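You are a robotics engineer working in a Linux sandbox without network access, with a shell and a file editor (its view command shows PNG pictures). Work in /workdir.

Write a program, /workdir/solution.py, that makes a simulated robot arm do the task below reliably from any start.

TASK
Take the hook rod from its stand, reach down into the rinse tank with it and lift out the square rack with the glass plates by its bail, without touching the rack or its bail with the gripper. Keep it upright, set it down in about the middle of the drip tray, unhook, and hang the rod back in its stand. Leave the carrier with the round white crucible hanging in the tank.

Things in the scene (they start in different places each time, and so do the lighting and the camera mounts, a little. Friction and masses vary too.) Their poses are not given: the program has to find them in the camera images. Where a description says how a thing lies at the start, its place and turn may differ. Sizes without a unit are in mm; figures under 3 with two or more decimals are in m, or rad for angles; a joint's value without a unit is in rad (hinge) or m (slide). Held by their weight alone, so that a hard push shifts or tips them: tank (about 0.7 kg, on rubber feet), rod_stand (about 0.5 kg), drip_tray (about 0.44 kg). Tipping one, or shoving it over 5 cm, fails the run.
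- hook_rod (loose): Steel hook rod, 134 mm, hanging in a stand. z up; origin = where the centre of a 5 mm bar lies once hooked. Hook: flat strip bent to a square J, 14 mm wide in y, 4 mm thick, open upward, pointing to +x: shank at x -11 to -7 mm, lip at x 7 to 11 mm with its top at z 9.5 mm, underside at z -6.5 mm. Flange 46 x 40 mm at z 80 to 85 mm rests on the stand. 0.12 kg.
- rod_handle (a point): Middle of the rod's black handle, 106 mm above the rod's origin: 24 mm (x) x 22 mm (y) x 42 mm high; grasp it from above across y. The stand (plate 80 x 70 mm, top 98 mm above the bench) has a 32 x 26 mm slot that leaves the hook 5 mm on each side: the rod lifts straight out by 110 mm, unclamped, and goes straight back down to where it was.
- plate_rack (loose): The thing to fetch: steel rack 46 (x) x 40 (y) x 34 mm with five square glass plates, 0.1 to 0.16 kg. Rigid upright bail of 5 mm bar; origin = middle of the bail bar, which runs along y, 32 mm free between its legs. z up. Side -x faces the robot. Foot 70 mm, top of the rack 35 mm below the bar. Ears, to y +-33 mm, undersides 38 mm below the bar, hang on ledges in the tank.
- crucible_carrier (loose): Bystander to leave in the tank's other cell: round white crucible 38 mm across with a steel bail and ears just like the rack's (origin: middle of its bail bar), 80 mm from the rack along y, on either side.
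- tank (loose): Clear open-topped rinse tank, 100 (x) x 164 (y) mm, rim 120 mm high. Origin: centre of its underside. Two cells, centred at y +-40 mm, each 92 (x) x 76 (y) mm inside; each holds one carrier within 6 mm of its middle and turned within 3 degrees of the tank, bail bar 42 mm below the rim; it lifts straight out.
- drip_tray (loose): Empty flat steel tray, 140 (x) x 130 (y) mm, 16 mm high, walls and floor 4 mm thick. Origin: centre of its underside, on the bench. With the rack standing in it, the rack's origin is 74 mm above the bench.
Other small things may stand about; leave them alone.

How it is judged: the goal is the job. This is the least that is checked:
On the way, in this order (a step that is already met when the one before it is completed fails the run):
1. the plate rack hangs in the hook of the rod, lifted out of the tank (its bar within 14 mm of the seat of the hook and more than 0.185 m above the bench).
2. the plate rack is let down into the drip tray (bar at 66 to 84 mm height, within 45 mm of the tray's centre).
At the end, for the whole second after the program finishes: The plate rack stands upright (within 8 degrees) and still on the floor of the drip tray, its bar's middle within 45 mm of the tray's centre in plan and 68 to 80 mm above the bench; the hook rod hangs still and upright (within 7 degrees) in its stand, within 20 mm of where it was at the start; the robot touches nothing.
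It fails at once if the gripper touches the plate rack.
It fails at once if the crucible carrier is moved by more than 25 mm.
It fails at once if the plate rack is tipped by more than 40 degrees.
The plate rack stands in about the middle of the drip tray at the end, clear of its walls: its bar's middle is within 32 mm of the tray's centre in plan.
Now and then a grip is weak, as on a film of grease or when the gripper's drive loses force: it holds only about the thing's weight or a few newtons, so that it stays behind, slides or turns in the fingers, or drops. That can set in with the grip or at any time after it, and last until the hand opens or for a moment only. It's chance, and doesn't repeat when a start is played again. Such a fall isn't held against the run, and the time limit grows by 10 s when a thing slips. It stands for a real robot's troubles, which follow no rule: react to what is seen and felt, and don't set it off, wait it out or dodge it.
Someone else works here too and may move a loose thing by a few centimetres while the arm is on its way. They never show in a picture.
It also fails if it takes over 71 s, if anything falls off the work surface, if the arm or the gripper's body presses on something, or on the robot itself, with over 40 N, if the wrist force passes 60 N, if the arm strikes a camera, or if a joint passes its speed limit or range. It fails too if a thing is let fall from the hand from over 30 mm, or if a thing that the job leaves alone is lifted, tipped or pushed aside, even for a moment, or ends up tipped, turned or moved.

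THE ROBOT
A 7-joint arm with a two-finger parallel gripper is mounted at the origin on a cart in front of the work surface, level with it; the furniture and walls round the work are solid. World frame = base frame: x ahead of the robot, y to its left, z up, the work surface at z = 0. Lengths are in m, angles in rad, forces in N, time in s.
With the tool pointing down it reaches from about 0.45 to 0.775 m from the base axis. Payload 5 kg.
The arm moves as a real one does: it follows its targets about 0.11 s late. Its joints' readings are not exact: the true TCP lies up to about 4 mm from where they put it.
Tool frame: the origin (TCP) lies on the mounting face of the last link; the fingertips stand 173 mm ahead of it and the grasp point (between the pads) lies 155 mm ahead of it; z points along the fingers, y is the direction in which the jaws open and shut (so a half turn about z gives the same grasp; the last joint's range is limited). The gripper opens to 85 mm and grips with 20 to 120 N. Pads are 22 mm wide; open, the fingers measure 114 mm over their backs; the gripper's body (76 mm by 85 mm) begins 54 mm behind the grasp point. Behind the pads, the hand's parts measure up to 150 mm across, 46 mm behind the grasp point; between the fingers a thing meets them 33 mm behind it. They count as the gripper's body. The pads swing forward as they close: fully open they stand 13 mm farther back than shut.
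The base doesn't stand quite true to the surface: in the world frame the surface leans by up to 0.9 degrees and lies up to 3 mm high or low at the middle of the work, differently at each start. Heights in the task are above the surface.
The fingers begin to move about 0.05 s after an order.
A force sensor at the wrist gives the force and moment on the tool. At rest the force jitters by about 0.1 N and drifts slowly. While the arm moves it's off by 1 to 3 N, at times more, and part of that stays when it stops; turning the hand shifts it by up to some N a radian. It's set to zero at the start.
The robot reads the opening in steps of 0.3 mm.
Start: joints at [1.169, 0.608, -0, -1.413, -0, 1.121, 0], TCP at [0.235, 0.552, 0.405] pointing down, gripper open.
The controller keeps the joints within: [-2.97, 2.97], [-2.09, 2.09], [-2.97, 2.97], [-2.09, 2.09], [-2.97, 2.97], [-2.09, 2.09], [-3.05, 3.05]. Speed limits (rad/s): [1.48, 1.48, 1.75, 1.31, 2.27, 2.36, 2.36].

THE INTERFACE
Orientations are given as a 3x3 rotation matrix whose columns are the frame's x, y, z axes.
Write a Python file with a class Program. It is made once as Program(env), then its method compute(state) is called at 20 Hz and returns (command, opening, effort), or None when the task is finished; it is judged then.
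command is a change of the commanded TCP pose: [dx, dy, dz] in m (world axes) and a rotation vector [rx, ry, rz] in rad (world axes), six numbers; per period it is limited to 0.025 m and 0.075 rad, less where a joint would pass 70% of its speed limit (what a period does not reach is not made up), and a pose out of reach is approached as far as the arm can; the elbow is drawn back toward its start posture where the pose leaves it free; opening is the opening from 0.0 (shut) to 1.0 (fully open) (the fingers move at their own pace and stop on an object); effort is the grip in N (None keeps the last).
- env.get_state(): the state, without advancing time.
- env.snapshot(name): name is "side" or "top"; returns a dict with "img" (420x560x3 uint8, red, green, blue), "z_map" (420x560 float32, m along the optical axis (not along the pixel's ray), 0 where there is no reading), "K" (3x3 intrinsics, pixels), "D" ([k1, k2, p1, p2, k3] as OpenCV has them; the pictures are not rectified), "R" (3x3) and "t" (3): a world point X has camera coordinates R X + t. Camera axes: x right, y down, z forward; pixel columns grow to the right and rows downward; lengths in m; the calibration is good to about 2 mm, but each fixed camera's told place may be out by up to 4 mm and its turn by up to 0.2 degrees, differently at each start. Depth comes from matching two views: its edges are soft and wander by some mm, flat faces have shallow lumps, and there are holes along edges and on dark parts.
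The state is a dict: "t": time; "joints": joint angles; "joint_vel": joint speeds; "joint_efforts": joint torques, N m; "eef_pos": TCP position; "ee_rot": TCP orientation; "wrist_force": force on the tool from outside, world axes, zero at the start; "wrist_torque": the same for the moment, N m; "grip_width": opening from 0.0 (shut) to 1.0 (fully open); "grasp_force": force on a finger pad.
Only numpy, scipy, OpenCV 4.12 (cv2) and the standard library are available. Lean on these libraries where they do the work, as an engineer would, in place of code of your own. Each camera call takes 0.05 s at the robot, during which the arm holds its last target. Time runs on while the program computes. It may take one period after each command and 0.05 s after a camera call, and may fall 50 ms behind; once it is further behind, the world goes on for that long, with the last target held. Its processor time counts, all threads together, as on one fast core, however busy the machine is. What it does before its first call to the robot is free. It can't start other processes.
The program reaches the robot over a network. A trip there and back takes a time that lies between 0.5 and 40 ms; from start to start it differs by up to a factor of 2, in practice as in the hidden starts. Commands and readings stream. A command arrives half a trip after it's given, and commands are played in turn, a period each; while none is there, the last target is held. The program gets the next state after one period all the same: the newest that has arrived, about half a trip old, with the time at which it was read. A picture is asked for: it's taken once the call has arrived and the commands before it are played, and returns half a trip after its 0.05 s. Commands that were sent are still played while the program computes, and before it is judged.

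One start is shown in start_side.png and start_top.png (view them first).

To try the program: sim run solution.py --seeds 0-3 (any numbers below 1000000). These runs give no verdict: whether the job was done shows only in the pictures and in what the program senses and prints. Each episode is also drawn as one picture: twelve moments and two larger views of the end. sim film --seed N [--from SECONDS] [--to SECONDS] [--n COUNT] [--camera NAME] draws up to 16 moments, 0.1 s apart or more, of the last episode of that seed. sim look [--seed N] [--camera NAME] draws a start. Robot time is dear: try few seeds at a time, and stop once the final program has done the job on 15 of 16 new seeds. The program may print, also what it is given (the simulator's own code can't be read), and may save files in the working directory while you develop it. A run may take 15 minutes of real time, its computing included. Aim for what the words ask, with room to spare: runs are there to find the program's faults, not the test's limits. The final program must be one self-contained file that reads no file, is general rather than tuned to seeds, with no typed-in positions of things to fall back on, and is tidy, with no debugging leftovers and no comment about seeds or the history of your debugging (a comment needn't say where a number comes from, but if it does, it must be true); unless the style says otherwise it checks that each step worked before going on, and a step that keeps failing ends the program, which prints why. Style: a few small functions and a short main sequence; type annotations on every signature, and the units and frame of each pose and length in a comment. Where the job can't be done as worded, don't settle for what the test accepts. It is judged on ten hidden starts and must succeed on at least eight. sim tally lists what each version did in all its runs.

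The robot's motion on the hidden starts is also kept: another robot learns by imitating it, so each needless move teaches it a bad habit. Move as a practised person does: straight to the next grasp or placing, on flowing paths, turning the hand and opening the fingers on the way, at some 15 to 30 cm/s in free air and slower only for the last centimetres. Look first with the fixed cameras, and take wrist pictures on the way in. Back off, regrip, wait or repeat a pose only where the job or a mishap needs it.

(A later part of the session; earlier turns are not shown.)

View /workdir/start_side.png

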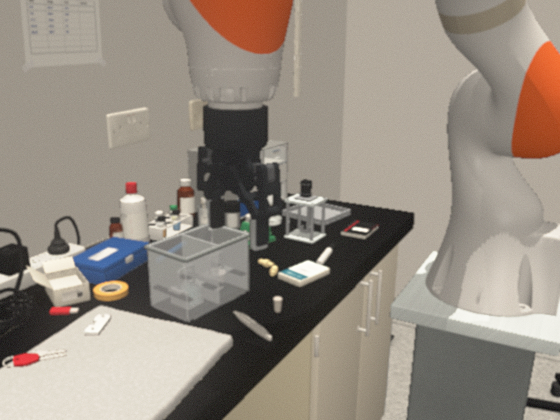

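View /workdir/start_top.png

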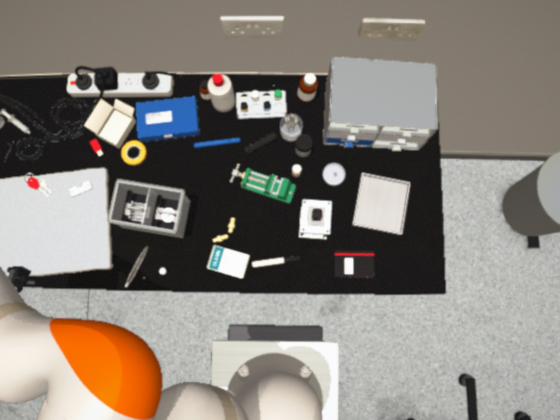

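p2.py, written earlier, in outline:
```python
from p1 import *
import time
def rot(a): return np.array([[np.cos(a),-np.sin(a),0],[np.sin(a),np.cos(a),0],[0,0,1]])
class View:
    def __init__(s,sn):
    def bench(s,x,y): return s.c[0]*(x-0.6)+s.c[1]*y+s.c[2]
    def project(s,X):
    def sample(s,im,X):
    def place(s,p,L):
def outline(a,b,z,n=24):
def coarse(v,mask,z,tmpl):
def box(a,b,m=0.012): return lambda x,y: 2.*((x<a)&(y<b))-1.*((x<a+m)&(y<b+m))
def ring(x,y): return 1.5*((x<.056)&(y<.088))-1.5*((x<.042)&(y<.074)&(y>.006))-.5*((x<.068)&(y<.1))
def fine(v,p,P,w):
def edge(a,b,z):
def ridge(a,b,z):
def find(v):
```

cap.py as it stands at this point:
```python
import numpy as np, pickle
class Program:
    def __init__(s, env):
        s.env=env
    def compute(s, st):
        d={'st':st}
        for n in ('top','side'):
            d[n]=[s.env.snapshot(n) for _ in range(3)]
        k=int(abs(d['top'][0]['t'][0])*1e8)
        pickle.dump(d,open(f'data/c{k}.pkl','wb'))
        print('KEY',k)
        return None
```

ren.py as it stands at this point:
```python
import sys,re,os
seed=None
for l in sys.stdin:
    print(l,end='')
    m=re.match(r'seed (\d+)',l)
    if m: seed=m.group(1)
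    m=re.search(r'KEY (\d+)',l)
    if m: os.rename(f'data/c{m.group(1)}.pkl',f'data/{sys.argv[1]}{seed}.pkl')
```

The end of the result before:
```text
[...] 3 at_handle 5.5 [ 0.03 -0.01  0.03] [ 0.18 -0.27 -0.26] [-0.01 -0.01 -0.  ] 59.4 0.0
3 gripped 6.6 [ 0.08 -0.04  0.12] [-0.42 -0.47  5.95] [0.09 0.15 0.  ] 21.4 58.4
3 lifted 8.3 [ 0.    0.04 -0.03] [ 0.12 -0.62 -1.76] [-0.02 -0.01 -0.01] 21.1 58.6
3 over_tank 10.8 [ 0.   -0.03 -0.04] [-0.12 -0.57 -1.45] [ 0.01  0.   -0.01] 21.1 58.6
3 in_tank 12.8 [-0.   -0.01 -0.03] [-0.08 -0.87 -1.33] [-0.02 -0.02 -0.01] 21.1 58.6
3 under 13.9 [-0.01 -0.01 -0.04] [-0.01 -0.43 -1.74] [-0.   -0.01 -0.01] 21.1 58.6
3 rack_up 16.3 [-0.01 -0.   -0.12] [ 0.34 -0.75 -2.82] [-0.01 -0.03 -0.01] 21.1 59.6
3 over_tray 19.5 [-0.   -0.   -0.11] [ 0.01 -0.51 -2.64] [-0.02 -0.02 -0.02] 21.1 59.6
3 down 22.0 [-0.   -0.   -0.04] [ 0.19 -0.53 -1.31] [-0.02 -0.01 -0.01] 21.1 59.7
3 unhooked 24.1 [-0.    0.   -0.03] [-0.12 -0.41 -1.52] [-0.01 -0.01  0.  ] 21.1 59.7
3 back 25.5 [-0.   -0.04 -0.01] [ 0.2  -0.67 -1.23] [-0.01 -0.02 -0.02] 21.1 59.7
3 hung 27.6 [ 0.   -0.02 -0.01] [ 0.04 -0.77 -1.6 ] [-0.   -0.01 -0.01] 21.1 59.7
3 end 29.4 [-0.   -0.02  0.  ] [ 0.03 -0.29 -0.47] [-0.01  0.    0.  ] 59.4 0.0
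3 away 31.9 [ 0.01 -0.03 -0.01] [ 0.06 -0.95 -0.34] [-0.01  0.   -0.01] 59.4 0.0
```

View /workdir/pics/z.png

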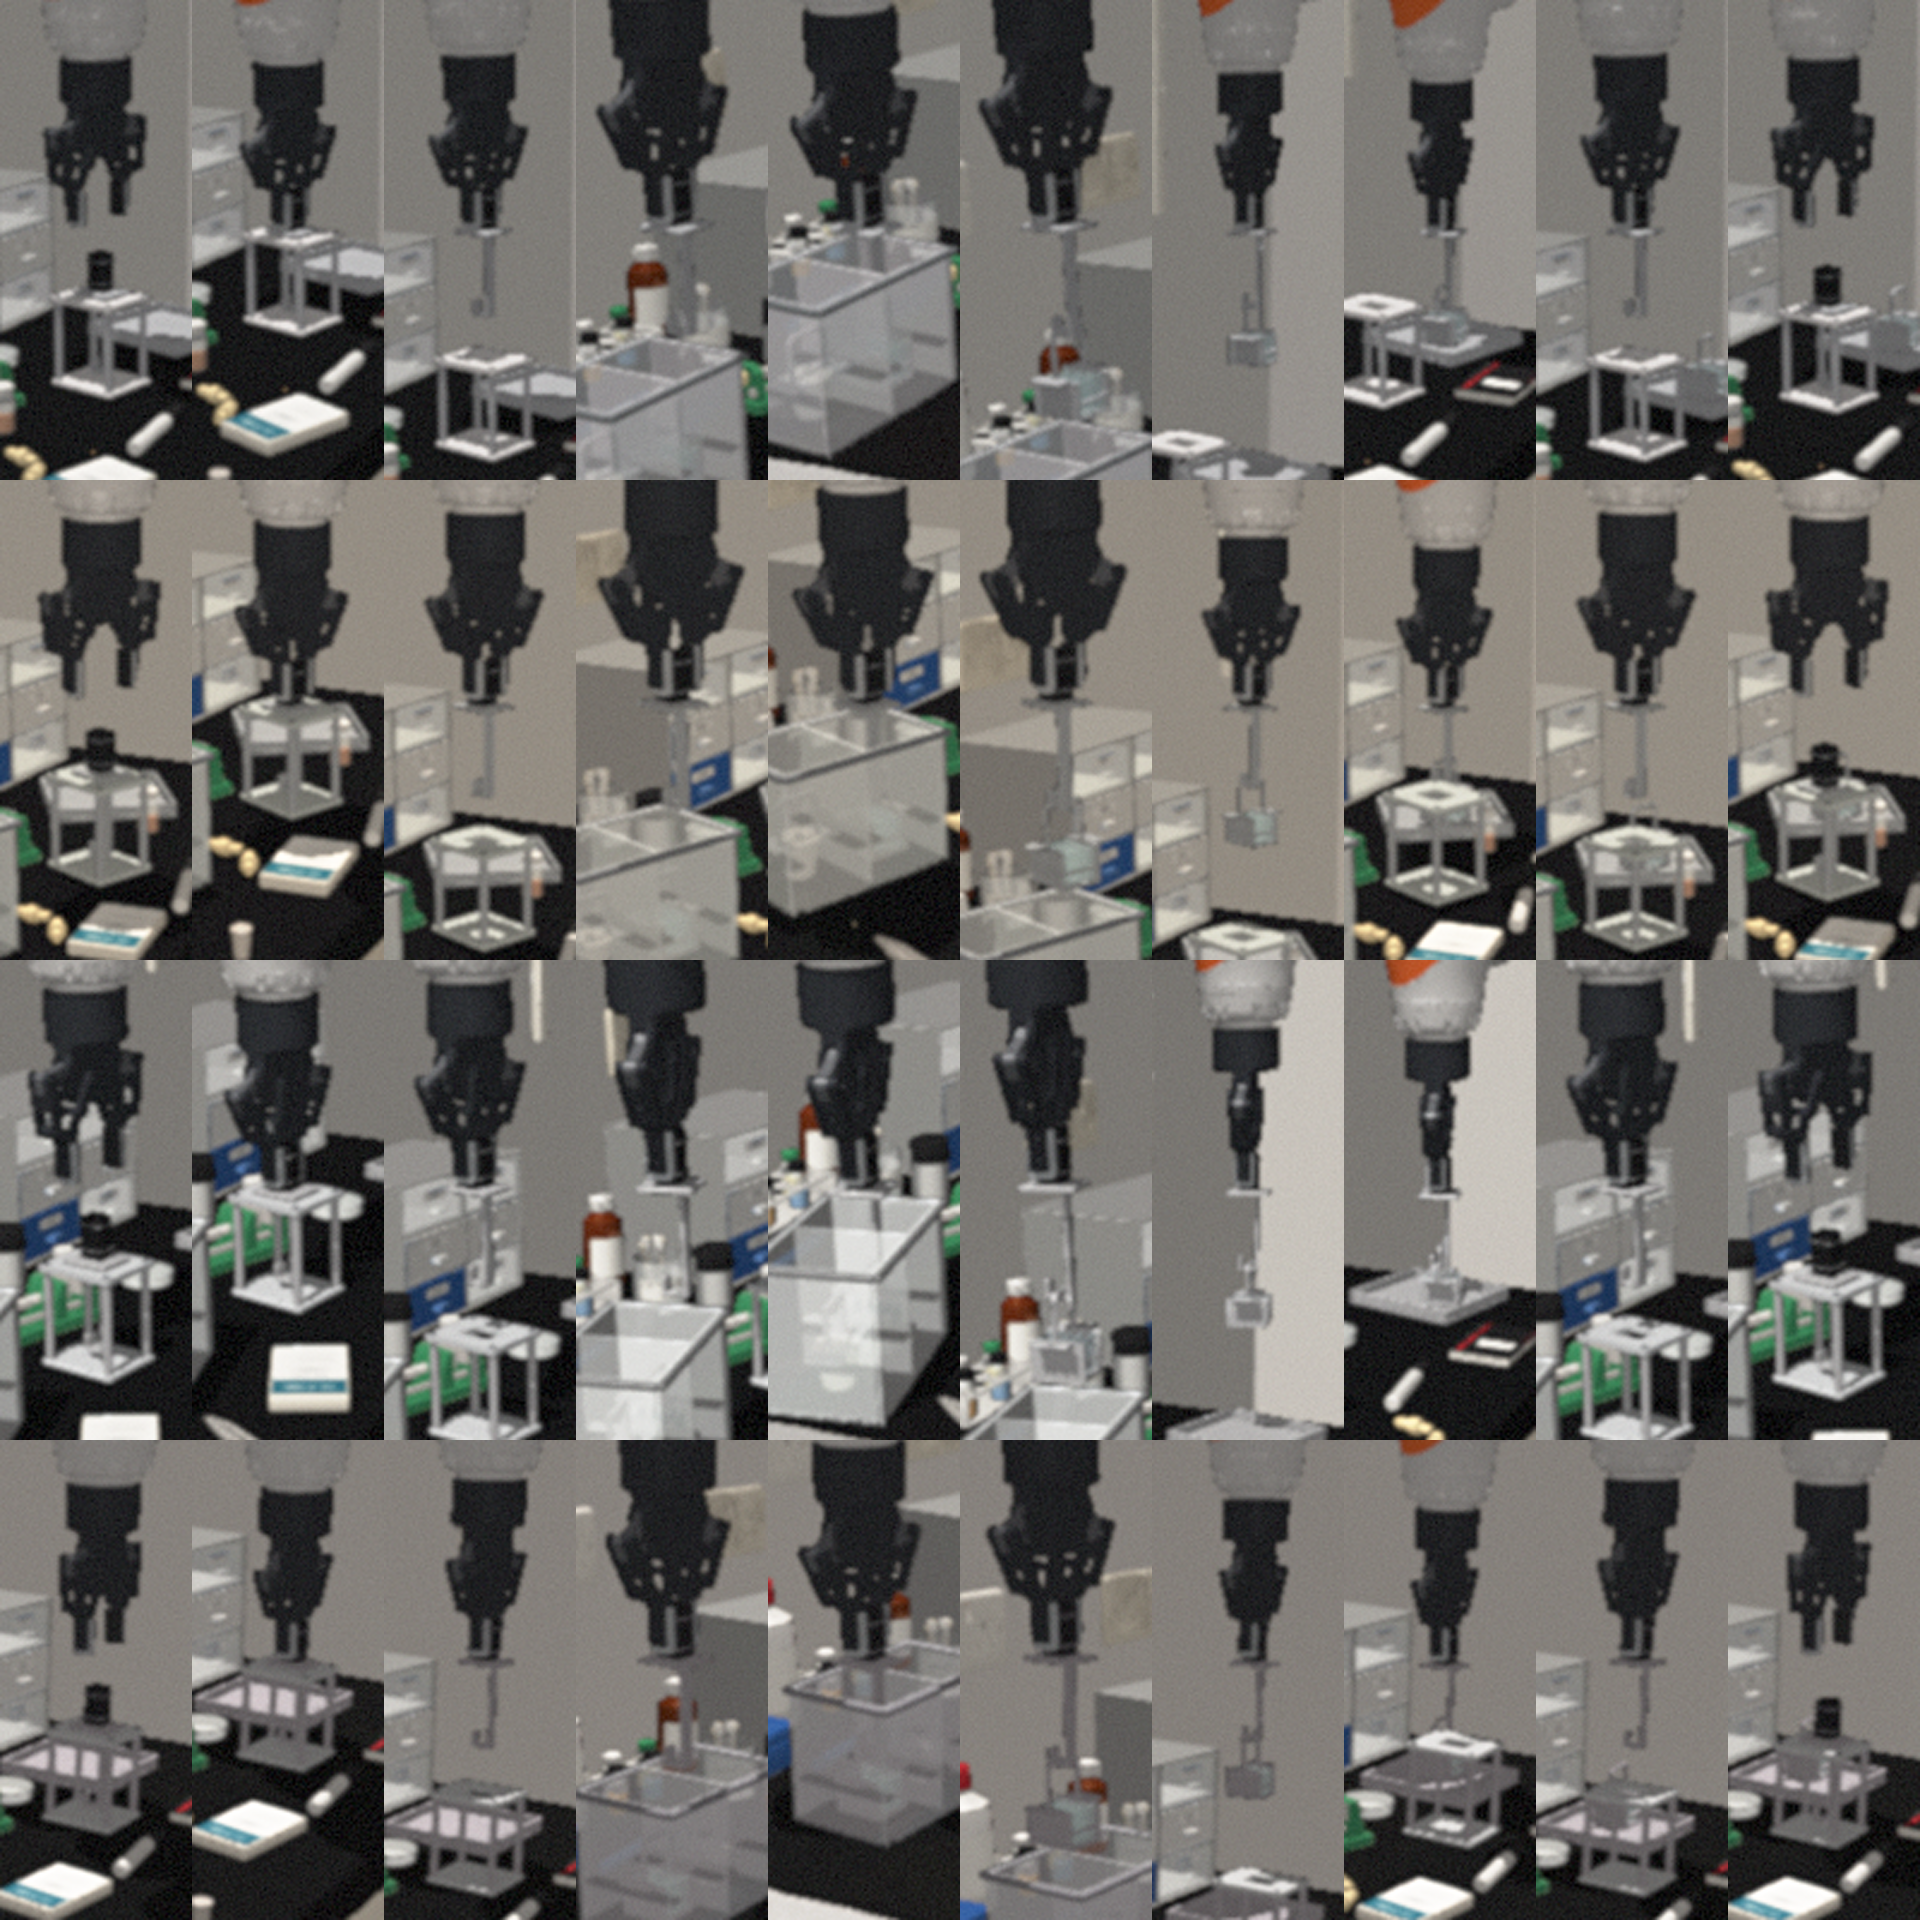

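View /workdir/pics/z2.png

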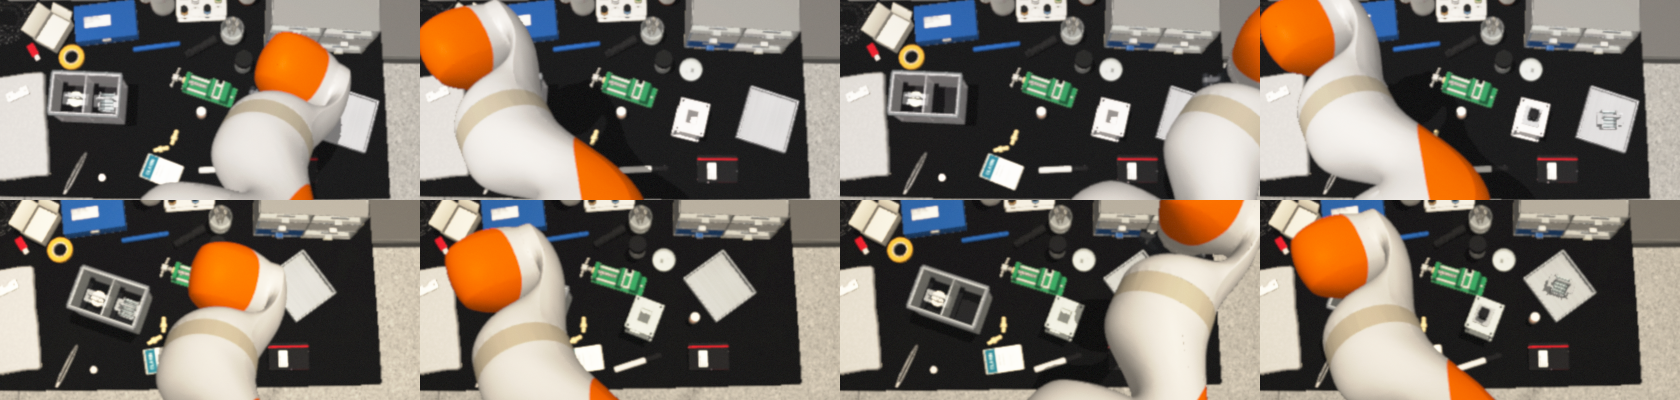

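```bash
cd /workdir; cat > a1.py <<'E'
from p2 import *
np.set_printoptions(linewidth=200,suppress=True,precision=1)
def frame(v,p):
    C=-v.sn['R'].T@v.sn['t']; d=p-C; d[2]=0; d/=np.linalg.norm(d); return d,np.array([d[1],-d[0],0]),np.array([0,0,1.])
def hand(v,tcp):
    d,l,u=frame(v,tcp)
    a=np.arange(-.06,.0601,.0005); h=np.linspace(-.04,-.012,8)
    pr=v.sample(v.gray,tcp+a[None,:,None]*l+h[:,None,None]*u).mean(0); g=np.gradient(ni.gaussian_filter1d(np.clip(pr,0,100),2))
    e0,e1=a[g[:100].argmin()],a[140+g[140:].argmax()]; lat=(e0+e1)/2; r=(e1-e0)/2
    b=np.linspace(-.02,.02,9); hh=np.arange(-.02,.02,.0005)
    pr=v.sample(v.gray,tcp+lat*l+(b[:,None]*l-np.sqrt(.04**2-b**2)[:,None]*d)[:,None]+hh[None,:,None]*u).mean(0); g=np.gradient(ni.gaussian_filter1d(pr,2)); up=hh[g.argmax()]
    Q=v.W-tcp-lat*l; L,U,Dp=Q@l,Q@u,Q@d; out=[]
    for z0,z1,rr in((-.05,-.01,.04),(.01,.05,.052)):
        m=(abs(L)<.022)&(U>z0)&(U<z1)&(abs(Dp)<.1); out+= [np.median(Dp[m]+np.sqrt(rr**2-L[m]**2)),m.sum()/1e3]
    return np.array([lat,up,r,*out,np.linalg.norm(tcp+v.sn['R'].T@v.sn['t'])])*1e3
def tankdepth(v,p):
    d,l,u=frame(v,np.r_[p[:2],0]); Q=(v.W-[p[0],p[1],0])@rot(p[2]); dl=d@rot(p[2]); out=[]
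    m=(Q[...,2]>.025)&(Q[...,2]<.095)
    a=m&(abs(Q[...,0])<.03)&(abs(Q[...,1]-.082)<.025); b=m&(abs(Q[...,1])<.06)&(abs(Q[...,0]+.05)<.025)
    o=np.array([np.median(Q[b][:,0]+.05),np.median(Q[a][:,1]-.082),0])@rot(p[2]).T
    return np.array([o@l,o@d,a.sum()/1e3,b.sum()/1e3])*1e3
for i in range(4):
    log,sn,o=pickle.load(open(f'data/r{i}.pkl','rb'))
    vt=View(sn['away']['top']); f=find(vt); print(i,'tray moved',(f['tray']-o['tray'])*[1e3,1e3,57.3],'stand',(f['stand']-o['stand'])*[1e3,1e3,57.3], 'plane',vt.c*1e3)
    tt={2:19.3,3:3.1}.get(i)
    if tt: s=min(log,key=lambda s:abs(s[0]['t']-tt))[0]; print('  trig',(s['eef_pos']-[*o['tray'][:2],.155])*1e3)
    for n in sn:
        v=View(sn[n]['side']); print('  %-10s'%n,hand(v,sn[n]['st']['eef_pos']),tankdepth(v,o['tank']),v.c*1e3)
E
python3 a1.py 2>/dev/null
```

```text
0 tray moved [ 0.1 -0.2 -0.1] stand [0. 0. 0.] plane [ 2.9 10.4  4.4]
  start      [  -1.7   -7.    36.3    5.2 1191.     3.1 1458.   682.4] [   2.8   -3.7  804.  1452. ] [14.9 14.5 -4.4]
  over_stand [  -0.7   -9.    35.8    5.9  188.     3.4  328.  1389.5] [   2.3   -3.7  826.  1411. ] [18.  15.6 -3.9]
  at_handle  [  -0.2   -8.5   35.3    5.8  296.     4.6  298.  1397.2] [   3.1   -3.5  835.  1487. ] [ 3.  14.6 -6.4]
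  gripped    [  -0.5   -8.5   35.5    8.1  286.     4.2  303.  1397.2] [   2.6   -3.4  823.  1447. ] [-5.7 11.3 -6.8]
  lifted     [  -1.    -9.5   36.     4.9  277.     9.1  340.  1385.1] [   2.1   -4.1  810.  1479. ] [ 3.5 12.  -6.4]
  over_tank  [  -1.7   -8.5   36.3    4.8  559.     4.1  607.  1051.5] [   2.8   -4.1  819.  1465. ] [18.3 15.6 -4. ]
  in_tank    [  -1.2   -8.    36.3    6.4  535.     5.2  560.  1060.5] [   2.6   -3.8  791.  1477. ] [14.  15.6 -5.1]
  under      [  -1.    -8.    36.     7.   499.     5.7  547.  1077.2] [   2.9   -3.8  826.  1467. ] [34.8 17.7 -2. ]
  rack_up    [  -1.7   -9.5   36.3    7.7  572.     5.8  629.  1065.5] [   3.1   -2.8  825.  1446. ] [17.  19.7 -4.6]
  over_tray  [  -0.5  -11.    35.    13.1  178.     8.   272.  1573.8] [   2.9   -2.9  842.  1478. ] [16.6 13.9 -4. ]
  down       [  -0.7  -10.5   34.8    9.8  236.     3.2  256.  1581.8] [   2.3   -2.7  813.  1434. ] [27.5 17.6 -3.3]
  unhooked   [  -1.   -10.    36.5    7.6  261.     9.6  269.  1563.9] [   2.9   -3.9  815.  1456. ] [12.6 13.2 -5.3]
  back       [  -1.    -9.5   36.     4.4  297.     9.7  340.  1385.1] [   1.8   -2.8  826.  1440. ] [ 9.8 15.9 -4.5]
  hung       [  -0.2   -8.5   35.3    5.4  278.     4.7  300.  1397. ] [   3.6   -3.3  805.  1446. ] [-1.3 13.2 -6.3]
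  end        [  -0.7   -9.    35.8    7.8  301.     3.   328.  1388.2] [   3.    -2.9  817.  1479. ] [ 1.  17.1 -7.1]
  away       [  -1.7   -9.    36.3    6.1  541.     5.5  591.  1067.1] [   3.1   -3.   810.  1446. ] [30.4 17.5 -3.1]
1 tray moved [ 0.2 -0.2  0.1] stand [-0. -0. -0.] plane [-17.6   3.3  -4.4]
  start      [  -0.2   -1.5   36.3    2.7 1233.     3.1 1464.   679.4] [   3.9    3.7  550.  1529. ] [-10.5  -1.3  -0.2]
  over_stand [   1.3   -1.5   36.3    2.4  327.     2.   383.  1291.9] [   3.     3.3  580.  1642. ] [-7.7 -0.5  0.3]
  at_handle  [   0.8    0.    35.8    1.9  327.    -0.1  355.  1300.9] [   3.2    2.7  562.  1638. ] [-6.8 -1.9  1. ]
  gripped    [   0.8    0.    35.8    2.2  298.     2.5  351.  1300.9] [   2.9    3.6  558.  1665. ] [-10.   -2.8   0.8]
  lifted     [   0.3   -1.5   35.8    0.4  368.     2.   397.  1286.5] [   3.4    3.4  571.  1632. ] [-14.    2.3  -1.4]
  over_tank  [   0.3   -2.    35.3    4.2  532.     1.2  579.  1078.2] [   3.3    3.5  573.  1628. ] [-10.7  -1.7   0.5]
  in_tank    [   1.    -0.5   35.     2.3  470.     0.5  535.  1088.5] [   2.1    2.5  556.  1610. ] [-11.3   1.   -0.5]
  under      [   1.    -0.5   35.5    1.3  443.     3.2  501.  1108.9] [   2.8    3.9  546.  1638. ] [-7.4  1.2  0.1]
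  rack_up    [   0.3   -2.5   35.8    3.6  525.     2.1  588.  1094.6] [   3.    3.  563. 1667.] [-12.3  -1.    0.1]
  over_tray  [   1.8   -3.5   36.3    2.1  255.     1.1  280.  1501.2] [   3.1    4.1  565.  1632. ] [-7.7 -2.6  0.1]
  down       [   2.3   -1.5   35.8    1.7  245.     3.6  271.  1511. ] [   2.5    3.5  553.  1608. ] [-12.8  -3.   -0.3]
  unhooked   [   1.8   -2.    35.8   -0.8  270.     1.5  283.  1484.7] [   2.7    3.5  569.  1625. ] [-14.   -1.2  -0.3]
  back       [   0.3   -1.5   35.8    1.3  357.     2.6  398.  1286.5] [   2.5    2.4  588.  1625. ] [ 0.3 -2.4  1.8]
  hung       [   0.8   -0.5   35.8    0.   323.     2.2  359.  1300.7] [   2.7    2.7  542.  1643. ] [-11.2  -2.6   0.6]
  end        [   1.    -1.5   36.     2.6  344.     0.5  395.  1290.4] [   3.3    2.5  566.  1646. ] [-8.  -1.4  1. ]
  away       [   0.5   -1.5   35.5    5.2  493.     2.   565.  1097.2] [   4.     3.1  549.  1635. ] [-9.  -0.6  0.4]
2 tray moved [16.9 -9.  -0.1] stand [-0.5 -0.6  0.2] plane [ 8.6 16.   5.3]
  trig [  0.   -0.  202.3]
  start      [  -4.    -4.5   36.5    2.9 1325.     1.7 1503.   670.9] [  -4.7   -2.5 1127.   744. ] [-3.  14.3 -5.4]
  over_stand [  -5.2   -5.5   36.3    2.8  397.     1.4  445.  1192.6] [  -5.5   -3.5 1122.   705. ] [ 3.4 12.4 -5.3]
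  at_handle  [  -4.5   -5.    35.5    3.1  403.     2.   406.  1202.3] [  -5.7   -2.3 1143.   736. ] [-1.9 12.  -6.1]
  gripped    [  -4.7   -4.5   35.8    3.8  388.     2.3  407.  1202.3] [  -5.4   -2.7 1134.   723. ] [ 3.7 19.8 -6. ]
  lifted     [  -4.7   -6.    36.3    2.9  438.     0.9  467.  1186.7] [  -5.8   -2.7 1139.   755. ] [ 9.4 17.1 -5. ]
  over_tank  [  -4.5   -5.5   36.5    4.2  566.     2.4  637.  1025.2] [  -5.3   -3.4 1137.   742. ] [ 4.7 14.  -4.8]
  in_tank    [  -4.7   -4.5   36.3    5.   525.     2.5  576.  1035.8] [  -4.9   -2.9 1145.   763. ] [ 0.5 14.4 -5.9]
  under      [  -4.5   -4.    36.     3.7  502.     1.9  569.  1044.8] [  -5.5   -2.6 1145.   743. ] [-0.1 15.5 -5.8]
  rack_up    [  -4.5   -6.    36.5    3.7  604.     0.4  664.  1031.2] [  -4.7   -2.7 1143.   739. ] [ 2.6 14.7 -5.1]
  over_tray  [  -5.2   -9.    35.3    4.1  259.     4.1  273.  1553.7] [  -5.6   -2.5 1138.   731. ] [ 2.4 16.2 -6.6]
  down       [  -6.    -7.5   35.5    2.3  233.     2.   252.  1563.7] [  -5.5   -2.3 1139.   703. ] [12.9 13.7 -4.4]
  unhooked   [  -6.    -8.    34.5    1.1  247.     0.2  268.  1552.6] [  -4.7   -2.6 1130.   741. ] [ 0.3 15.6 -6.3]
  back       [  -4.7   -6.    36.3    1.8  439.     0.5  465.  1186.7] [  -5.8   -2.2 1143.   739. ] [-2.4 14.1 -5.7]
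  hung       [  -5.    -4.5   35.5    3.1  388.     1.7  400.  1202.1] [  -6.1   -2.8 1121.   743. ] [ 5.4 14.7 -6.2]
  end        [  -4.7   -5.    36.3    1.4  407.     1.8  452.  1190.9] [  -4.4   -3.1 1133.   712. ] [ 2.7 12.3 -4.8]
  away       [  -4.5   -5.5   36.5    4.4  568.     2.1  631.  1033.7] [  -5.3   -2.6 1134.   738. ] [-2.5 14.4 -5.6]
3 tray moved [-12.6  21.2  -0.1] stand [-0.1  0.  -0. ] plane [13.6  5.5 -0.5]
  trig [-122.   219.8  197.7]
  start      [  -1.5    0.    36.5    2.6 1169.     0.6 1484.   684.1] [  -2.3   -2.3  779.  1036. ] [19.6 -0.3  4.7]
  over_stand [   0.8    2.5   35.8    4.   231.     3.   327.  1374.3] [  -0.8   -2.4  770.  1022. ] [7.1 2.8 2. ]
  at_handle  [   0.8    3.    36.3    5.9  280.     5.4  311.  1382. ] [  -0.9   -2.1  781.  1065. ] [12.6  0.4  3.4]
  gripped    [   0.3    3.5   36.3    1.9  257.     6.3  310.  1382. ] [  -2.1   -3.   758.  1044. ] [14.6 -0.7  4.2]
  lifted     [   0.8    2.5   35.8    1.   316.     0.2  342.  1370. ] [  -1.5   -2.5  789.  1008. ] [14.5  1.6  3.8]
  over_tank  [  -0.5    1.    36.     2.8  505.     1.6  573.  1080.9] [  -1.3   -2.4  783.  1068. ] [12.1  0.9  3.5]
  in_tank    [  -0.2    1.5   35.8    3.3  378.     1.8  531.  1089.6] [  -2.3   -2.6  774.  1035. ] [9.9 3.5 2.5]
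  under      [  -0.5    1.5   36.     2.5  453.     2.1  518.  1105.5] [  -0.8   -1.4  765.  1030. ] [8.2 2.  2.8]
  rack_up    [  -1.2    0.    35.8    3.9  499.    -0.   605.  1094.4] [  -0.1   -3.1  777.  1042. ] [19.5  0.5  4.1]
  over_tray  [   0.5    1.    35.5   -1.   242.     3.4  274.  1562.6] [  -0.5   -2.3  782.  1041. ] [13.5  2.   3.5]
  down       [   1.3    2.5   35.3    5.1  206.     2.5  251.  1570. ] [  -2.1   -2.4  768.  1050. ] [8.9 0.1 3.3]
  unhooked   [   1.     2.    36.     0.7  210.     2.4  258.  1552.4] [  -1.8   -2.5  769.  1012. ] [8.  0.1 3.3]
  back       [   0.8    2.5   35.8    3.3  318.    -1.2  339.  1370.1] [  -1.7   -3.4  785.  1042. ] [11.8  0.   4. ]
  hung       [   0.5    3.5   36.     4.3  279.     6.1  307.  1381.8] [  -1.6   -2.5  779.  1025. ] [15.3  1.5  3.9]
  end        [   0.5    2.5   36.     2.8  233.     0.8  344.  1373.1] [  -1.6   -1.5  783.  1011. ] [12.4 -2.1  4.4]
  away       [  -0.5    0.5   36.     3.3  477.     4.3  552.  1095.8] [  -1.6   -1.4  753.  1044. ] [18.   1.6  4. ]
```

```bash
cd /workdir; cat > a2.py <<'E'
from p2 import *
np.set_printoptions(linewidth=200,suppress=True,precision=1)
SZ={'tank':(.05,.082,.12),'stand':(.04,.035,.098),'tray':(.07,.065,.016)}
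def sil(v,name,p,reach=.06):
    a,b,h=SZ[name]; C=v.place(p,np.array([[x,y,z] for x in(a,-a) for y in(b,-b) for z in(0,h)])); uv=v.project(C)
    from scipy.spatial import ConvexHull
    k=ConvexHull(uv).vertices; P=[];N=[]
    for i,j in zip(k,np.roll(k,-1)):
        e=uv[j]-uv[i]; n=max(int(np.linalg.norm(e)/2),1); P+=list(np.linspace(C[i],C[j],n+2)[1:-1]); N+=[np.array([e[1],-e[0]])/np.linalg.norm(e)]*n
    P=np.array(P);N=np.array(N)
    g=np.log(np.clip(cv2.GaussianBlur(v.gray,(0,0),.5),30,130))
    def sc(D):
        u=v.project(P+D[:,None]); f=lambda u:ni.map_coordinates(g,[u[...,1],u[...,0]],order=1)
        return (f(u-N)-f(u+N)).mean(1)
    c=np.zeros(3)
    for r,s in((reach,.004),(.005,.0005)):
        x,y=np.meshgrid(*[np.arange(-r,r+1e-9,s)]*2); D=c+np.c_[x.ravel(),y.ravel(),0*x.ravel()]; S=sc(D); c=D[S.argmax()]
    C=-v.sn['R'].T@v.sn['t']; d=p-C; d[2]=0; d/=np.linalg.norm(d)
    return np.array([c[0]*d[1]-c[1]*d[0],c@d,S.max()/10])*1e3
for i in range(4):
    log,sn,o=pickle.load(open(f'data/r{i}.pkl','rb')); c=View(sn['start']['top']).c; c[2]=0; print(i)
    for n in sn:
        v=View(sn[n]['side']); v.c=c; t=time.time(); print('  %-10s'%n,*[sil(v,k,o[k]) for k in SZ],round(time.time()-t,3))
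for i in range(12):
    d=load(i); vt=View(d['top'][0]); o=find(vt); v=View(d['side'][0]); v.c=vt.c*[1,1,0]; print(i,*[sil(v,k,o[k],.04) for k in SZ])
rows=[]
for i in range(4):
    log,sn,o=pickle.load(open(f'data/r{i}.pkl','rb')); r=[]
    for n in ('lifted','over_tank','rack_up','over_tray','down','back'):
        s=sn[n]['side']; st=sn[n]['st']; X=st['eef_pos']-[0,0,.2]; u,v=proj(s,X)[0].astype(int); z=(s['R']@X+s['t'])[2]
        Z=s['z_map'].copy(); Z[Z==0]=np.nan
        im=cv2.copyMakeBorder(col(Z-z,-.1,.3),100,100,100,100,0)[v+100-60:v+100+90,u+100-40:u+100+40]
        r.append(cv2.resize(im,None,fx=2.4,fy=2.4,interpolation=cv2.INTER_NEAREST))
    rows.append(np.hstack(r))
cv2.imwrite('pics/z.png',np.vstack(rows))
E
python3 a2.py 2>/dev/null
```

View /workdir/pics/z.png

```text
0
  start      [  1.1 -12.7  54.3] [  3.8 -19.2  53. ] [  1.9 -23.2  42.9] 0.047
  over_stand [  1.  -12.   52.4] [  4.  -18.8  51. ] [  1.8 -21.   40.7] 0.047
  at_handle  [  1.  -12.   52.4] [  4.  -18.8  50.3] [  1.6 -21.4  40.9] 0.046
  gripped    [  1.  -12.   52.1] [  3.8 -19.2  52.5] [  1.8 -22.1  40.8] 0.047
  lifted     [  1. -12.  52.] [  4.  -18.8  50.2] [  1.8 -21.   41.5] 0.047
  over_tank  [  0.7 -12.4  52.9] [  4.  -18.8  50.9] [  1.8 -22.1  43.1] 0.049
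  in_tank    [  0.7 -12.4  52.7] [  3.8 -19.2  51.3] [  1.4 -23.   43.3] 0.047
  under      [  1. -12.  53.] [  3.8 -19.2  50.8] [  1.4 -23.   42.9] 0.047
  rack_up    [  1.2 -13.4  54.4] [  4.  -18.8  50.5] [  1.8 -22.1  42.8] 0.045
  over_tray  [  1.5 -13.7  54.6] [  4.  -18.8  50.6] [  1.6 -22.5  38.9] 0.049
  down       [  1.5 -13.7  54.7] [  3.8 -18.1  50.6] [  1.4 -23.   41. ] 0.046
  unhooked   [  1.2 -13.4  54.5] [  4.  -18.8  51.2] [  1.8 -22.1  41.6] 0.047
  back       [  1.5 -13.7  54.4] [  4.  -18.8  50.1] [  1.8 -21.   40.8] 0.046
  hung       [  1.5 -13.7  54.8] [  3.8 -19.2  54.1] [  1.8 -22.1  41.6] 0.046
  end        [  1.2 -13.4  54.5] [  4.  -18.8  51.4] [  1.8 -22.1  40.8] 0.045
  away       [  1.5 -13.7  55.6] [  3.8 -19.2  52.9] [  1.9 -23.2  43.1] 0.045
1
  start      [ 3.9  0.3 55.6] [ 4.5  0.  57.6] [ 4.7  0.5 48.4] 0.046
  over_stand [ 4.1  1.4 58.9] [ 3.4  0.  58.4] [ 4.   0.3 52.6] 0.045
  at_handle  [ 4.1  1.4 58.6] [ 3.8 -0.2 57.5] [ 4.   0.3 53.6] 0.045
  gripped    [ 3.8  1.  58.5] [ 3.4  0.  57.4] [ 4.1 -2.  53.9] 0.045
  lifted     [ 3.8  1.  58.9] [ 4.5  2.3 58.7] [ 3.8 -3.5 52.1] 0.047
  over_tank  [ 3.8  1.  57.4] [ 4.5  2.3 58.9] [ 3.8 -3.5 52.3] 0.046
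  in_tank    [ 3.9  0.3 56.8] [ 4.5  2.3 59. ] [ 3.8 -3.5 52.6] 0.045
  under      [ 3.8  1.  57.8] [ 4.2  1.8 58.7] [ 3.8 -3.5 52.4] 0.045
  rack_up    [ 3.5  2.4 57.3] [ 3.6  1.6 58.6] [ 3.8 -3.5 52.7] 0.045
  over_tray  [ 3.4  3.1 59.6] [ 4.2  0.7 62.1] [ 3.8 -3.5 52.9] 0.045
  down       [ 3.4  3.1 59.6] [ 3.4  0.  52.8] [ 3.8 -3.5 52.7] 0.045
  unhooked   [ 3.4  3.1 59.6] [ 3.4  0.  55.3] [ 3.8 -3.5 52.2] 0.046
  back       [ 3.4  3.1 59.8] [ 3.4  0.  54.4] [ 4.1 -3.1 52. ] 0.046
  hung       [ 3.4  3.1 59.5] [ 3.1 -0.4 53. ] [ 3.8 -3.5 52.8] 0.048
  end        [ 3.4  3.1 59.8] [ 3.1 -0.4 55.1] [ 4.  -0.8 52.8] 0.046
  away       [ 3.4  3.1 59. ] [ 3.1 -0.4 54.8] [ 4.  -0.8 54.6] 0.046
2
  start      [ -4.5 -11.7  67.2] [ -6.  -14.5  55.1] [ -6.1 -18.6  68.3] 0.047
  over_stand [ -4.5 -11.7  65.9] [ -5.7 -14.   60.6] [ -5.6 -17.2  65. ] 0.05
  at_handle  [ -4.5 -11.7  66.3] [ -5.7 -14.   60.7] [ -5.1 -17.4  68.2] 0.051
  gripped    [ -4.5 -11.7  66. ] [ -5.7 -14.   58.9] [ -5.1 -17.4  67.3] 0.05
  lifted     [ -4.5 -11.7  66. ] [ -5.9 -13.3  59.5] [ -5.4 -16.7  65.5] 0.052
  over_tank  [ -4.5 -11.7  66.5] [ -5.9 -13.3  57.1] [ -5.9 -18.1  68.4] 0.05
  in_tank    [ -4.5 -11.7  66.3] [ -5.8 -12.2  53.7] [ -5.9 -18.1  68.3] 0.049
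  under      [ -4.5 -11.7  66.3] [ -5.6 -12.9  54.4] [ -5.9 -18.1  68.9] 0.05
  rack_up    [ -4.5 -11.7  65.7] [ -5.6 -12.9  58.2] [ -5.9 -18.1  69.2] 0.051
  over_tray  [ -4.5 -11.7  66. ] [ -5.9 -13.3  58.1] [ -5.8 -17.6  67.6] 0.054
  down       [ -4.5 -11.7  66.2] [ -5.5 -13.6  58.4] [-17.2  -4.7  67.2] 0.052
  unhooked   [ -4.5 -11.7  66.2] [ -5.9 -13.3  57.6] [-17.6  -4.6  67.8] 0.051
  back       [ -4.5 -11.7  66.1] [ -5.9 -13.3  59. ] [-17.   -3.2  63.4] 0.05
  hung       [ -4.5 -11.7  66.3] [ -5.7 -14.   58.8] [-17.4  -4.1  66.9] 0.05
  end        [ -4.5 -11.7  66.2] [ -5.7 -14.   59.9] [-17.   -3.2  64.1] 0.052
  away       [ -4.5 -11.7  67. ] [ -5.7 -14.   53.8] [-17.2  -4.7  67.6] 0.052
3
  start      [-2.9  6.8 39.3] [-1.6  3.6 53.2] [ 1.6  6.5 30.9] 0.05
  over_stand [-2.9  7.5 38.7] [-1.6  5.8 43. ] [  3.  -12.8  30.8] 0.047
  at_handle  [-3.3  7.1 39. ] [-1.8  6.5 43.1] [  3.  -12.8  30.3] 0.047
  gripped    [-2.9  7.5 39. ] [-1.8  6.5 44. ] [  3.2 -13.5  30.7] 0.048
  lifted     [-2.9  6.8 38.9] [-1.6  5.8 44.3] [  1.8 -16.1  32.9] 0.047
  over_tank  [-2.9  7.5 41.4] [-1.6  5.8 48.7] [  2.5 -14.8  30.3] 0.046
  in_tank    [-3.3  7.1 43.7] [-1.8  5.4 49.1] [  2.  -16.8  31.1] 0.046
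  under      [-2.9  6.8 40.3] [-1.6  5.8 49.1] [  1.8 -16.1  30.3] 0.049
  rack_up    [-3.3  7.8 41.4] [-1.6  5.8 49. ] [  1.8 -17.2  30.2] 0.046
  over_tray  [-3.3  7.8 39.4] [-2.   6.  49.1] [  1.8 -19.5  33.7] 0.044
  down       [-3.6  7.4 39.8] [-2.   6.  50.1] [  2.  -20.2  34.8] 0.045
  unhooked   [-3.6  7.4 39.5] [-1.8  6.5 49.6] [  1.1 -19.7  33.8] 0.048
  back       [-3.6  7.4 39.6] [-1.6  5.8 44.3] [  0.9 -16.8  33.9] 0.049
  hung       [-3.6  7.4 39. ] [-1.6  5.8 44. ] [  2.3 -14.1  32. ] 0.048
  end        [-3.6  7.4 39.4] [-1.8  5.4 45.7] [  2.5 -14.8  31. ] 0.048
  away       [-3.3  7.8 42.7] [-1.8  4.2 53.8] [  5.2 -11.7  28.6] 0.046
0 [  0.7 -12.4  54.4] [  3.8 -19.2  53.2] [  1.6 -22.5  43.8]
1 [ 3.9  2.1 55.5] [ 4.5  2.3 58.3] [ 4.7  0.5 48. ]
2 [ -4.5 -11.7  67. ] [ -5.7 -14.   55.1] [ -5.9 -19.2  68.5]
3 [-2.8  6.1 39.4] [-1.8  3.1 52.9] [ 1.4  7.1 30.9]
4 [-2.5 -3.2 35.8] [-6.2 -3.8 50.9] [-7.3 -8.1 39.5]
5 [-0.1 -1.8 50.7] [ 0.6 -5.8 54.9] [ -0.7 -10.1  34.6]
6 [-0.7  3.1 47.4] [ 2.9  1.3 56.8] [ 5.6  6.2 54.4]
7 [-1.5  5.5 45.2] [ 0.4  4.9 43.2] [ 4.7 10.5 33.3]
8 [ 1.6  7.9 35.3] [ 3.1  6.3 39.9] [ 2.8 10.2 36.3]
9 [  2.2 -20.   36.2] [  3.1 -33.3  37.6] [  0.6 -40.5  40.1]
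10 [-0.9 -6.6 33.3] [ -0.5 -14.1  34.2] [ -1.7 -12.4  34.3]
11 [-11.4   2.7  47.6] [-12.6  -6.8  30.8] [-14.8  -4.9  23.4]
```

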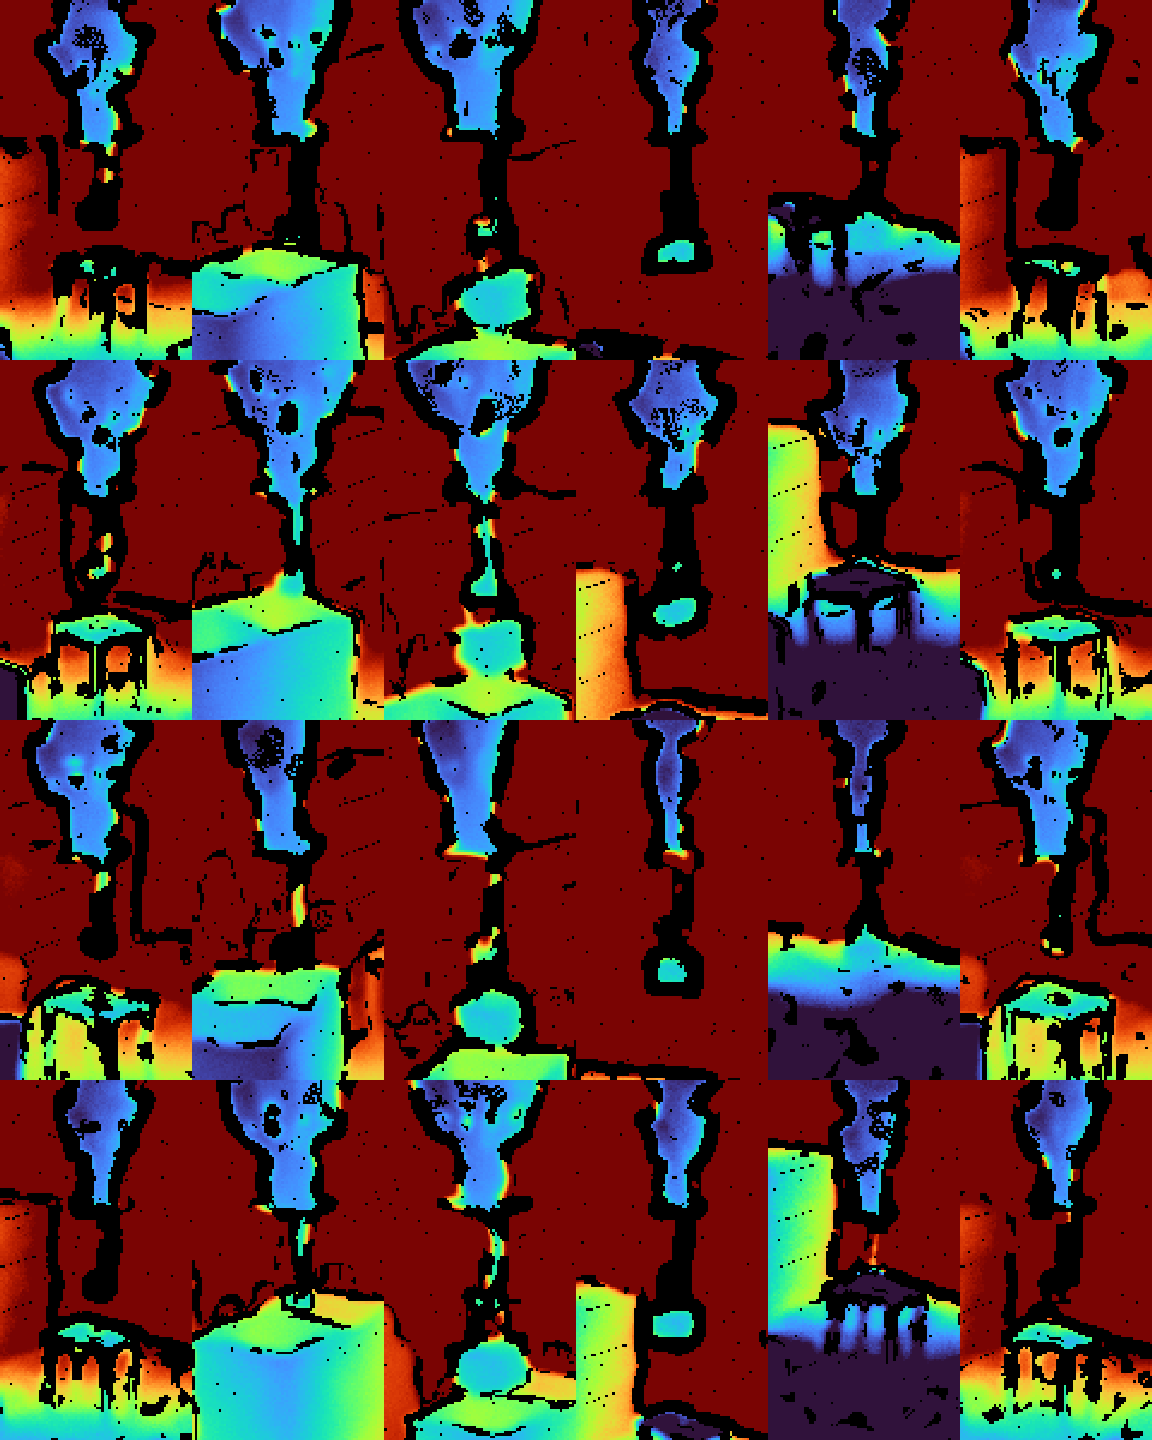

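```bash
cd /workdir; sed -i 's/range(3)/range(1)/' cap.py; sim run cap.py --seeds 12-39 | python3 ren.py s >/dev/null; python3 - <<'E' 2>/dev/null
exec(open('a2.py').read().split('for i in range(4)')[0]); exec(open('a1.py').read().split('for i in range(4)')[0])
R=[]
for i in range(40):
    d=load(i); vt=View(d['top'][0]); o=find(vt); v=View(d['side'][0]); v.c=vt.c*[1,1,0]; c=carriers(vt,o['tank'])
    h=hand(v,d['st']['eef_pos']); t=tankdepth(v,o['tank']); s=[sil(v,k,o[k],.05) for k in SZ]
    R.append([h[0],h[3],h[5],t[0],t[1],s[0][0],s[1][0]])
    print(i,*[np.round(o[k]*[1e3,1e3,57.3]) for k in o],round(np.hypot(*o['stand'][:2])*1e3),np.round([r[1] for r in c],1),h[[0,3]],t[:2],*s)
R=np.array(R);print(np.nanmean(R,0),np.nanstd(R,0))
E
```

```text
0 [515. 317.  -2.] [ 466. -128.  -14.] [ 476. -333.  -18.] 483 [-1.4 -0.4] [-1.7  4.8] [ 2.3 -3.8] [  0.7 -12.4  54.4] [  3.8 -19.2  53.2] [  1.6 -22.5  43.8]
1 [484. 242. -20.] [438. -33. -22.] [ 526. -231.   35.] 439 [-1.5 -0.2] [-0.2  2.9] [3.4 2.5] [ 3.9  2.1 55.5] [ 4.5  2.3 58.3] [ 4.7  0.5 48. ]
2 [474. 318.  15.] [457.  80.  -8.] [ 468. -325.  -13.] 463 [-1.5 -0.4] [-4.  3.] [-5.9 -2.9] [ -4.5 -11.7  67. ] [ -5.7 -14.   55.1] [ -5.9 -19.2  68.5]
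3 [547. 231.   1.] [ 453. -117.   -1.] [ 557. -281.   -1.] 467 [-0.2 -1.1] [-1.5  2.3] [-1.8 -2.3] [-2.8  6.1 39.4] [-1.8  3.1 52.9] [ 1.4  7.1 30.9]
4 [542. 249.   8.] [413. -71. -22.] [ 521. -237.   19.] 419 [-1.4 -0.2] [-1.   3.9] [-3.  -0.1] [-2.5 -3.2 35.8] [-6.2 -3.8 50.9] [-7.3 -8.1 39.5]
5 [479. 286.  14.] [447. -87.  22.] [ 535. -347.   -5.] 455 [-1.2 -0.3] [0.5 2.9] [-1.5 -2. ] [-0.1 -1.8 50.7] [ 0.6 -5.8 54.9] [ -0.7 -10.1  34.6]
6 [547. 257. -13.] [467. -97. -13.] [ 505. -291.   -6.] 477 [-0.3 -1.3] [-1.5 -1.4] [ 1.5 -7. ] [-0.7  3.1 47.4] [ 2.9  1.3 56.8] [ 5.6  6.2 54.4]
7 [474. 268. -26.] [439.  -0.  43.] [ 498. -226.  -13.] 439 [-1.4 -0.2] [-2.   0.9] [-0.3 -1.8] [-1.5  5.5 45.2] [ 0.4  4.9 43.2] [ 4.7 10.5 33.3]
8 [460. 239.  -2.] [449. -32.   3.] [ 508. -308.  -30.] 450 [-0.4 -1.3] [1.3 6.7] [1.8 4.2] [ 1.6  7.9 35.3] [ 3.1  6.3 39.9] [ 2.8 10.2 36.3]
9 [527. 247. -24.] [ 466. -109.    0.] [ 512. -289.  -32.] 478 [-0.2 -1.4] [-3.7  6.8] [2.  0.6] [  2.2 -20.   36.2] [  3.1 -33.3  37.6] [  0.6 -40.5  40.1]
10 [485. 236. -16.] [ 444. -114.   33.] [ 503. -283.    4.] 458 [-0.2 -1.1] [-3.2 -0.8] [-0.2 -5.9] [-0.9 -6.6 33.3] [ -0.5 -14.1  34.2] [ -1.7 -12.4  34.3]
11 [432. 227.   7.] [ 474. -208.    1.] [ 502. -352.  -12.] 518 [-0.4 -1.4] [-5.   7.7] [-12.8   7.4] [-11.4   2.7  47.6] [-12.6  -6.8  30.8] [-14.8  -4.9  23.4]
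12 [488. 273. -17.] [ 494. -118.    3.] [ 493. -320.   -0.] 508 [-1.3 -0.3] [-2.7 -0.4] [-3.1 -4. ] [-3.1  4.2 52.2] [-1.9  7.2 52.2] [-3.3  7.4 39.3]
13 [543. 268. -29.] [464. -48.   1.] [ 514. -275.   25.] 467 [-1.2 -0.3] [0.3 1. ] [ 0.8 -7.7] [ 2.3 -5.1 46.9] [ 6.  -5.9 51.3] [ 7.1 -4.9 44.6]
14 [524. 266. -14.] [449. -14.  -7.] [ 506. -297.   14.] 450 [-0.2 -1.3] [-2.2  1.5] [-0.3  2.1] [-0.8  5.6 52.7] [-3.6  2.9 51.9] [-2.3 -3.9 51.6]
15 [538. 263.   9.] [435. -81.  -0.] [ 516. -337.   -3.] 443 [-0.2 -1. ] [-0.2  2.9] [1.5 1.4] [ 0.6 -8.8 48.3] [  2.9 -12.5  59.8] [  2.6 -18.7  36.2]
16 [468. 139. -25.] [431. -50.  -0.] [ 485. -193.    3.] 434 [-0.1 -1.4] [0.  4.7] [-3.6 -0.6] [-3.2 10.1 45.6] [ 0.9 18.4 36.4] [ 2.2 15.5 31.2]
17 [492. 255.   5.] [473. -74.   2.] [ 486. -342.    5.] 478 [-0.3 -1.3] [2. 3.] [1.4 1.9] [-0.6 12.4 58.1] [ 1.2 12.9 55.9] [-0.8 16.7 41.7]
18 [467. 225. -15.] [465. -58. -17.] [ 493. -291.    7.] 468 [-0.3 -1.4] [-1.7  2.2] [ 1.4 -0.4] [ 0.1  3.6 52.6] [-1.5  3.6 43. ] [ 3.6  5.5 55.2]
19 [463. 209.   1.] [ 463. -138.   -8.] [ 503. -306.   -5.] 484 [-0.3 -1.1] [-4.   6.5] [-3.7  7. ] [-3.5  2.9 66.5] [ 0.2  2.7 52.4] [-1.2  3.3 37.7]
20 [448. 217.  17.] [442. -94.  -4.] [ 506. -317.  -19.] 452 [-0.5 -1.3] [-2.7  5.3] [-5.6  1.3] [-5.3 11.9 56.7] [-5.3 10.9 62.8] [-4.8  8.8 46.2]
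21 [468. 151. -31.] [ 483. -156.  -16.] [ 547. -331.   10.] 508 [-0.2 -1.2] [1.8 1.6] [9.2 1. ] [ 7.4 -8.  55.1] [ 8.  -6.5 32.8] [  7.1 -11.   19.7]
22 [524. 315.  29.] [ 473. -130.    6.] [ 379. -348.  -88.] 491 [-0.3 -1.3] [0.5 2.7] [ 2.2 -2.8] [ 1.3 -7.7 36.9] [  0.9 -13.9  38.4] [-10.8  -2.   28.9]
23 [552. 232.   9.] [427. -23.   7.] [ 507. -345.   -2.] 428 [-1.4 -0.3] [-0.7  5.4] [ 1.6 -1.4] [-1.3  1.6 56.7] [-0.2  1.8 66.3] [-2.4 -5.5 34.4]
24 [437. 223.   6.] [438. -18. -23.] [ 479. -326.  -12.] 439 [-1.6 -0.2] [0.  7.7] [-2.5 13.8] [-2.7 13.5 55.6] [-2.5 17.4 38.3] [-2.1 22.  38. ]
25 [503. 310. -15.] [ 460. -136.   17.] [ 507. -346.    4.] 480 [-0.9 -0.3] [-0.7 -1. ] [-0.8 -4. ] [-1.6 -1.9 43.9] [-0.6 -9.2 46.4] [  0.6 -14.5  26.5]
26 [461. 220. -11.] [ 568. -146.   -4.] [ 496. -348.  -12.] 586 [-0.2 -1.2] [0.3 3.9] [1.4 7.1] [ 0.9 -8.5 65.6] [ -1.5 -19.9  29.2] [ -2.8 -20.1  52.7]
27 [461. 251. -22.] [491. -86.   9.] [ 549. -307.   10.] 498 [-1.5 -0.1] [1.8 3.6] [ 2.6 -0.9] [ 1.9 -2.5 51. ] [ 6.8 -8.6 37.6] [  8.2 -14.   26.8]
28 [566. 263. -16.] [473. -90. -38.] [ 503. -352.    6.] 481 [-1.5 -0.3] [-2.7 -2.2] [-0.  -4.1] [-0.5  4.9 44.5] [ 0.2  1.6 64. ] [ 2.5 -0.6 41.4]
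29 [497. 312.  12.] [ 473. -204.  -22.] [ 544. -350.    6.] 515 [-0.3 -1.3] [-1.7  8.6] [-1.8 10.5] [-2.3 -1.4 38.7] [ -1.  -18.2  33.5] [ -2.8 -20.7  35. ]
30 [474. 253.   5.] [ 548. -183.    6.] [ 409. -351.    1.] 578 [-0.1 -1.2] [-5.  4.] [-5.8  2.6] [-9.   5.5 58.7] [-8.3 -0.6 56.6] [-9.8 -3.1 55.4]
31 [531. 269. -17.] [ 466. -147.    2.] [ 488. -318.    3.] 489 [-1.5 -0.4] [2.5 1.6] [ 6.9 -3.9] [ 6.1  2.7 42.9] [ 9.2 10.5 58.6] [ 6.3 11.4 37. ]
32 [436. 241.  16.] [489. -69.  -4.] [ 505. -341.    9.] 494 [-0.2 -1.3] [-2.7  1.7] [2.1 1.2] [ 0.7  2.  50.4] [ 5.2  1.3 33.2] [ 1.  -2.6 29.5]
33 [509. 309.  -9.] [ 575. -169.    3.] [ 495. -351.   -5.] 599 [-1.4 -0.2] [1.  4.4] [ 1.6 -0.4] [  2.7 -11.8  33. ] [  0.2 -23.5  24. ] [  1.5 -24.5  38. ]
34 [538. 240.   1.] [448.  58.  47.] [ 532. -324.   -5.] 452 [-0.3 -1.2] [0.  1.4] [-5.  -4.9] [-4.5 -7.8 32.8] [ -3.4 -10.7  40.4] [ -0.7 -15.   28.6]
35 [442. 229.  26.] [422. -96. -20.] [ 533. -303.    4.] 432 [-0.2 -1.2] [-0.5 -0.4] [-1.  -2.9] [-0.9 -6.  56.6] [  0.2 -12.7  58.5] [ -2.7 -10.4  50.1]
36 [480. 237.  13.] [433. -44. -26.] [ 536. -306.   -7.] 436 [-1.4 -0.2] [-0.5  3.1] [-3.8  0.1] [-3.7  4.4 42.7] [-2.1  3.8 46.9] [-3.4  8.2 36.2]
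37 [401. 212. -14.] [ 473. -104.  -34.] [ 521. -282.   26.] 484 [-1.5 -0.3] [-4.   2.6] [-1.4 -1.3] [-0.8  5.7 38.4] [-32.8  -6.7  19.2] [ 2.6 11.5 23.3]
38 [521. 256.  -9.] [434. -93. -26.] [ 546. -283.  -17.] 444 [-0.3 -1.3] [1.3 5.9] [7.3 3. ] [ 6.   9.9 47.8] [ 6.2  7.  55.3] [ 9.6  2.4 39.5]
39 [522. 295.  18.] [ 492. -109.   -5.] [ 496. -331.   27.] 503 [-0.2 -1.4] [-4.2  6.5] [-4.2  2.2] [-4.9  9.1 28.2] [-2.9  3.2 37.5] [-1.7  3.5 30.5]
[-1.2  3.2  1.9 -0.4  0.1 -0.9 -0.7] [2.  2.6 2.8 3.9 4.5 3.6 6.7]
```

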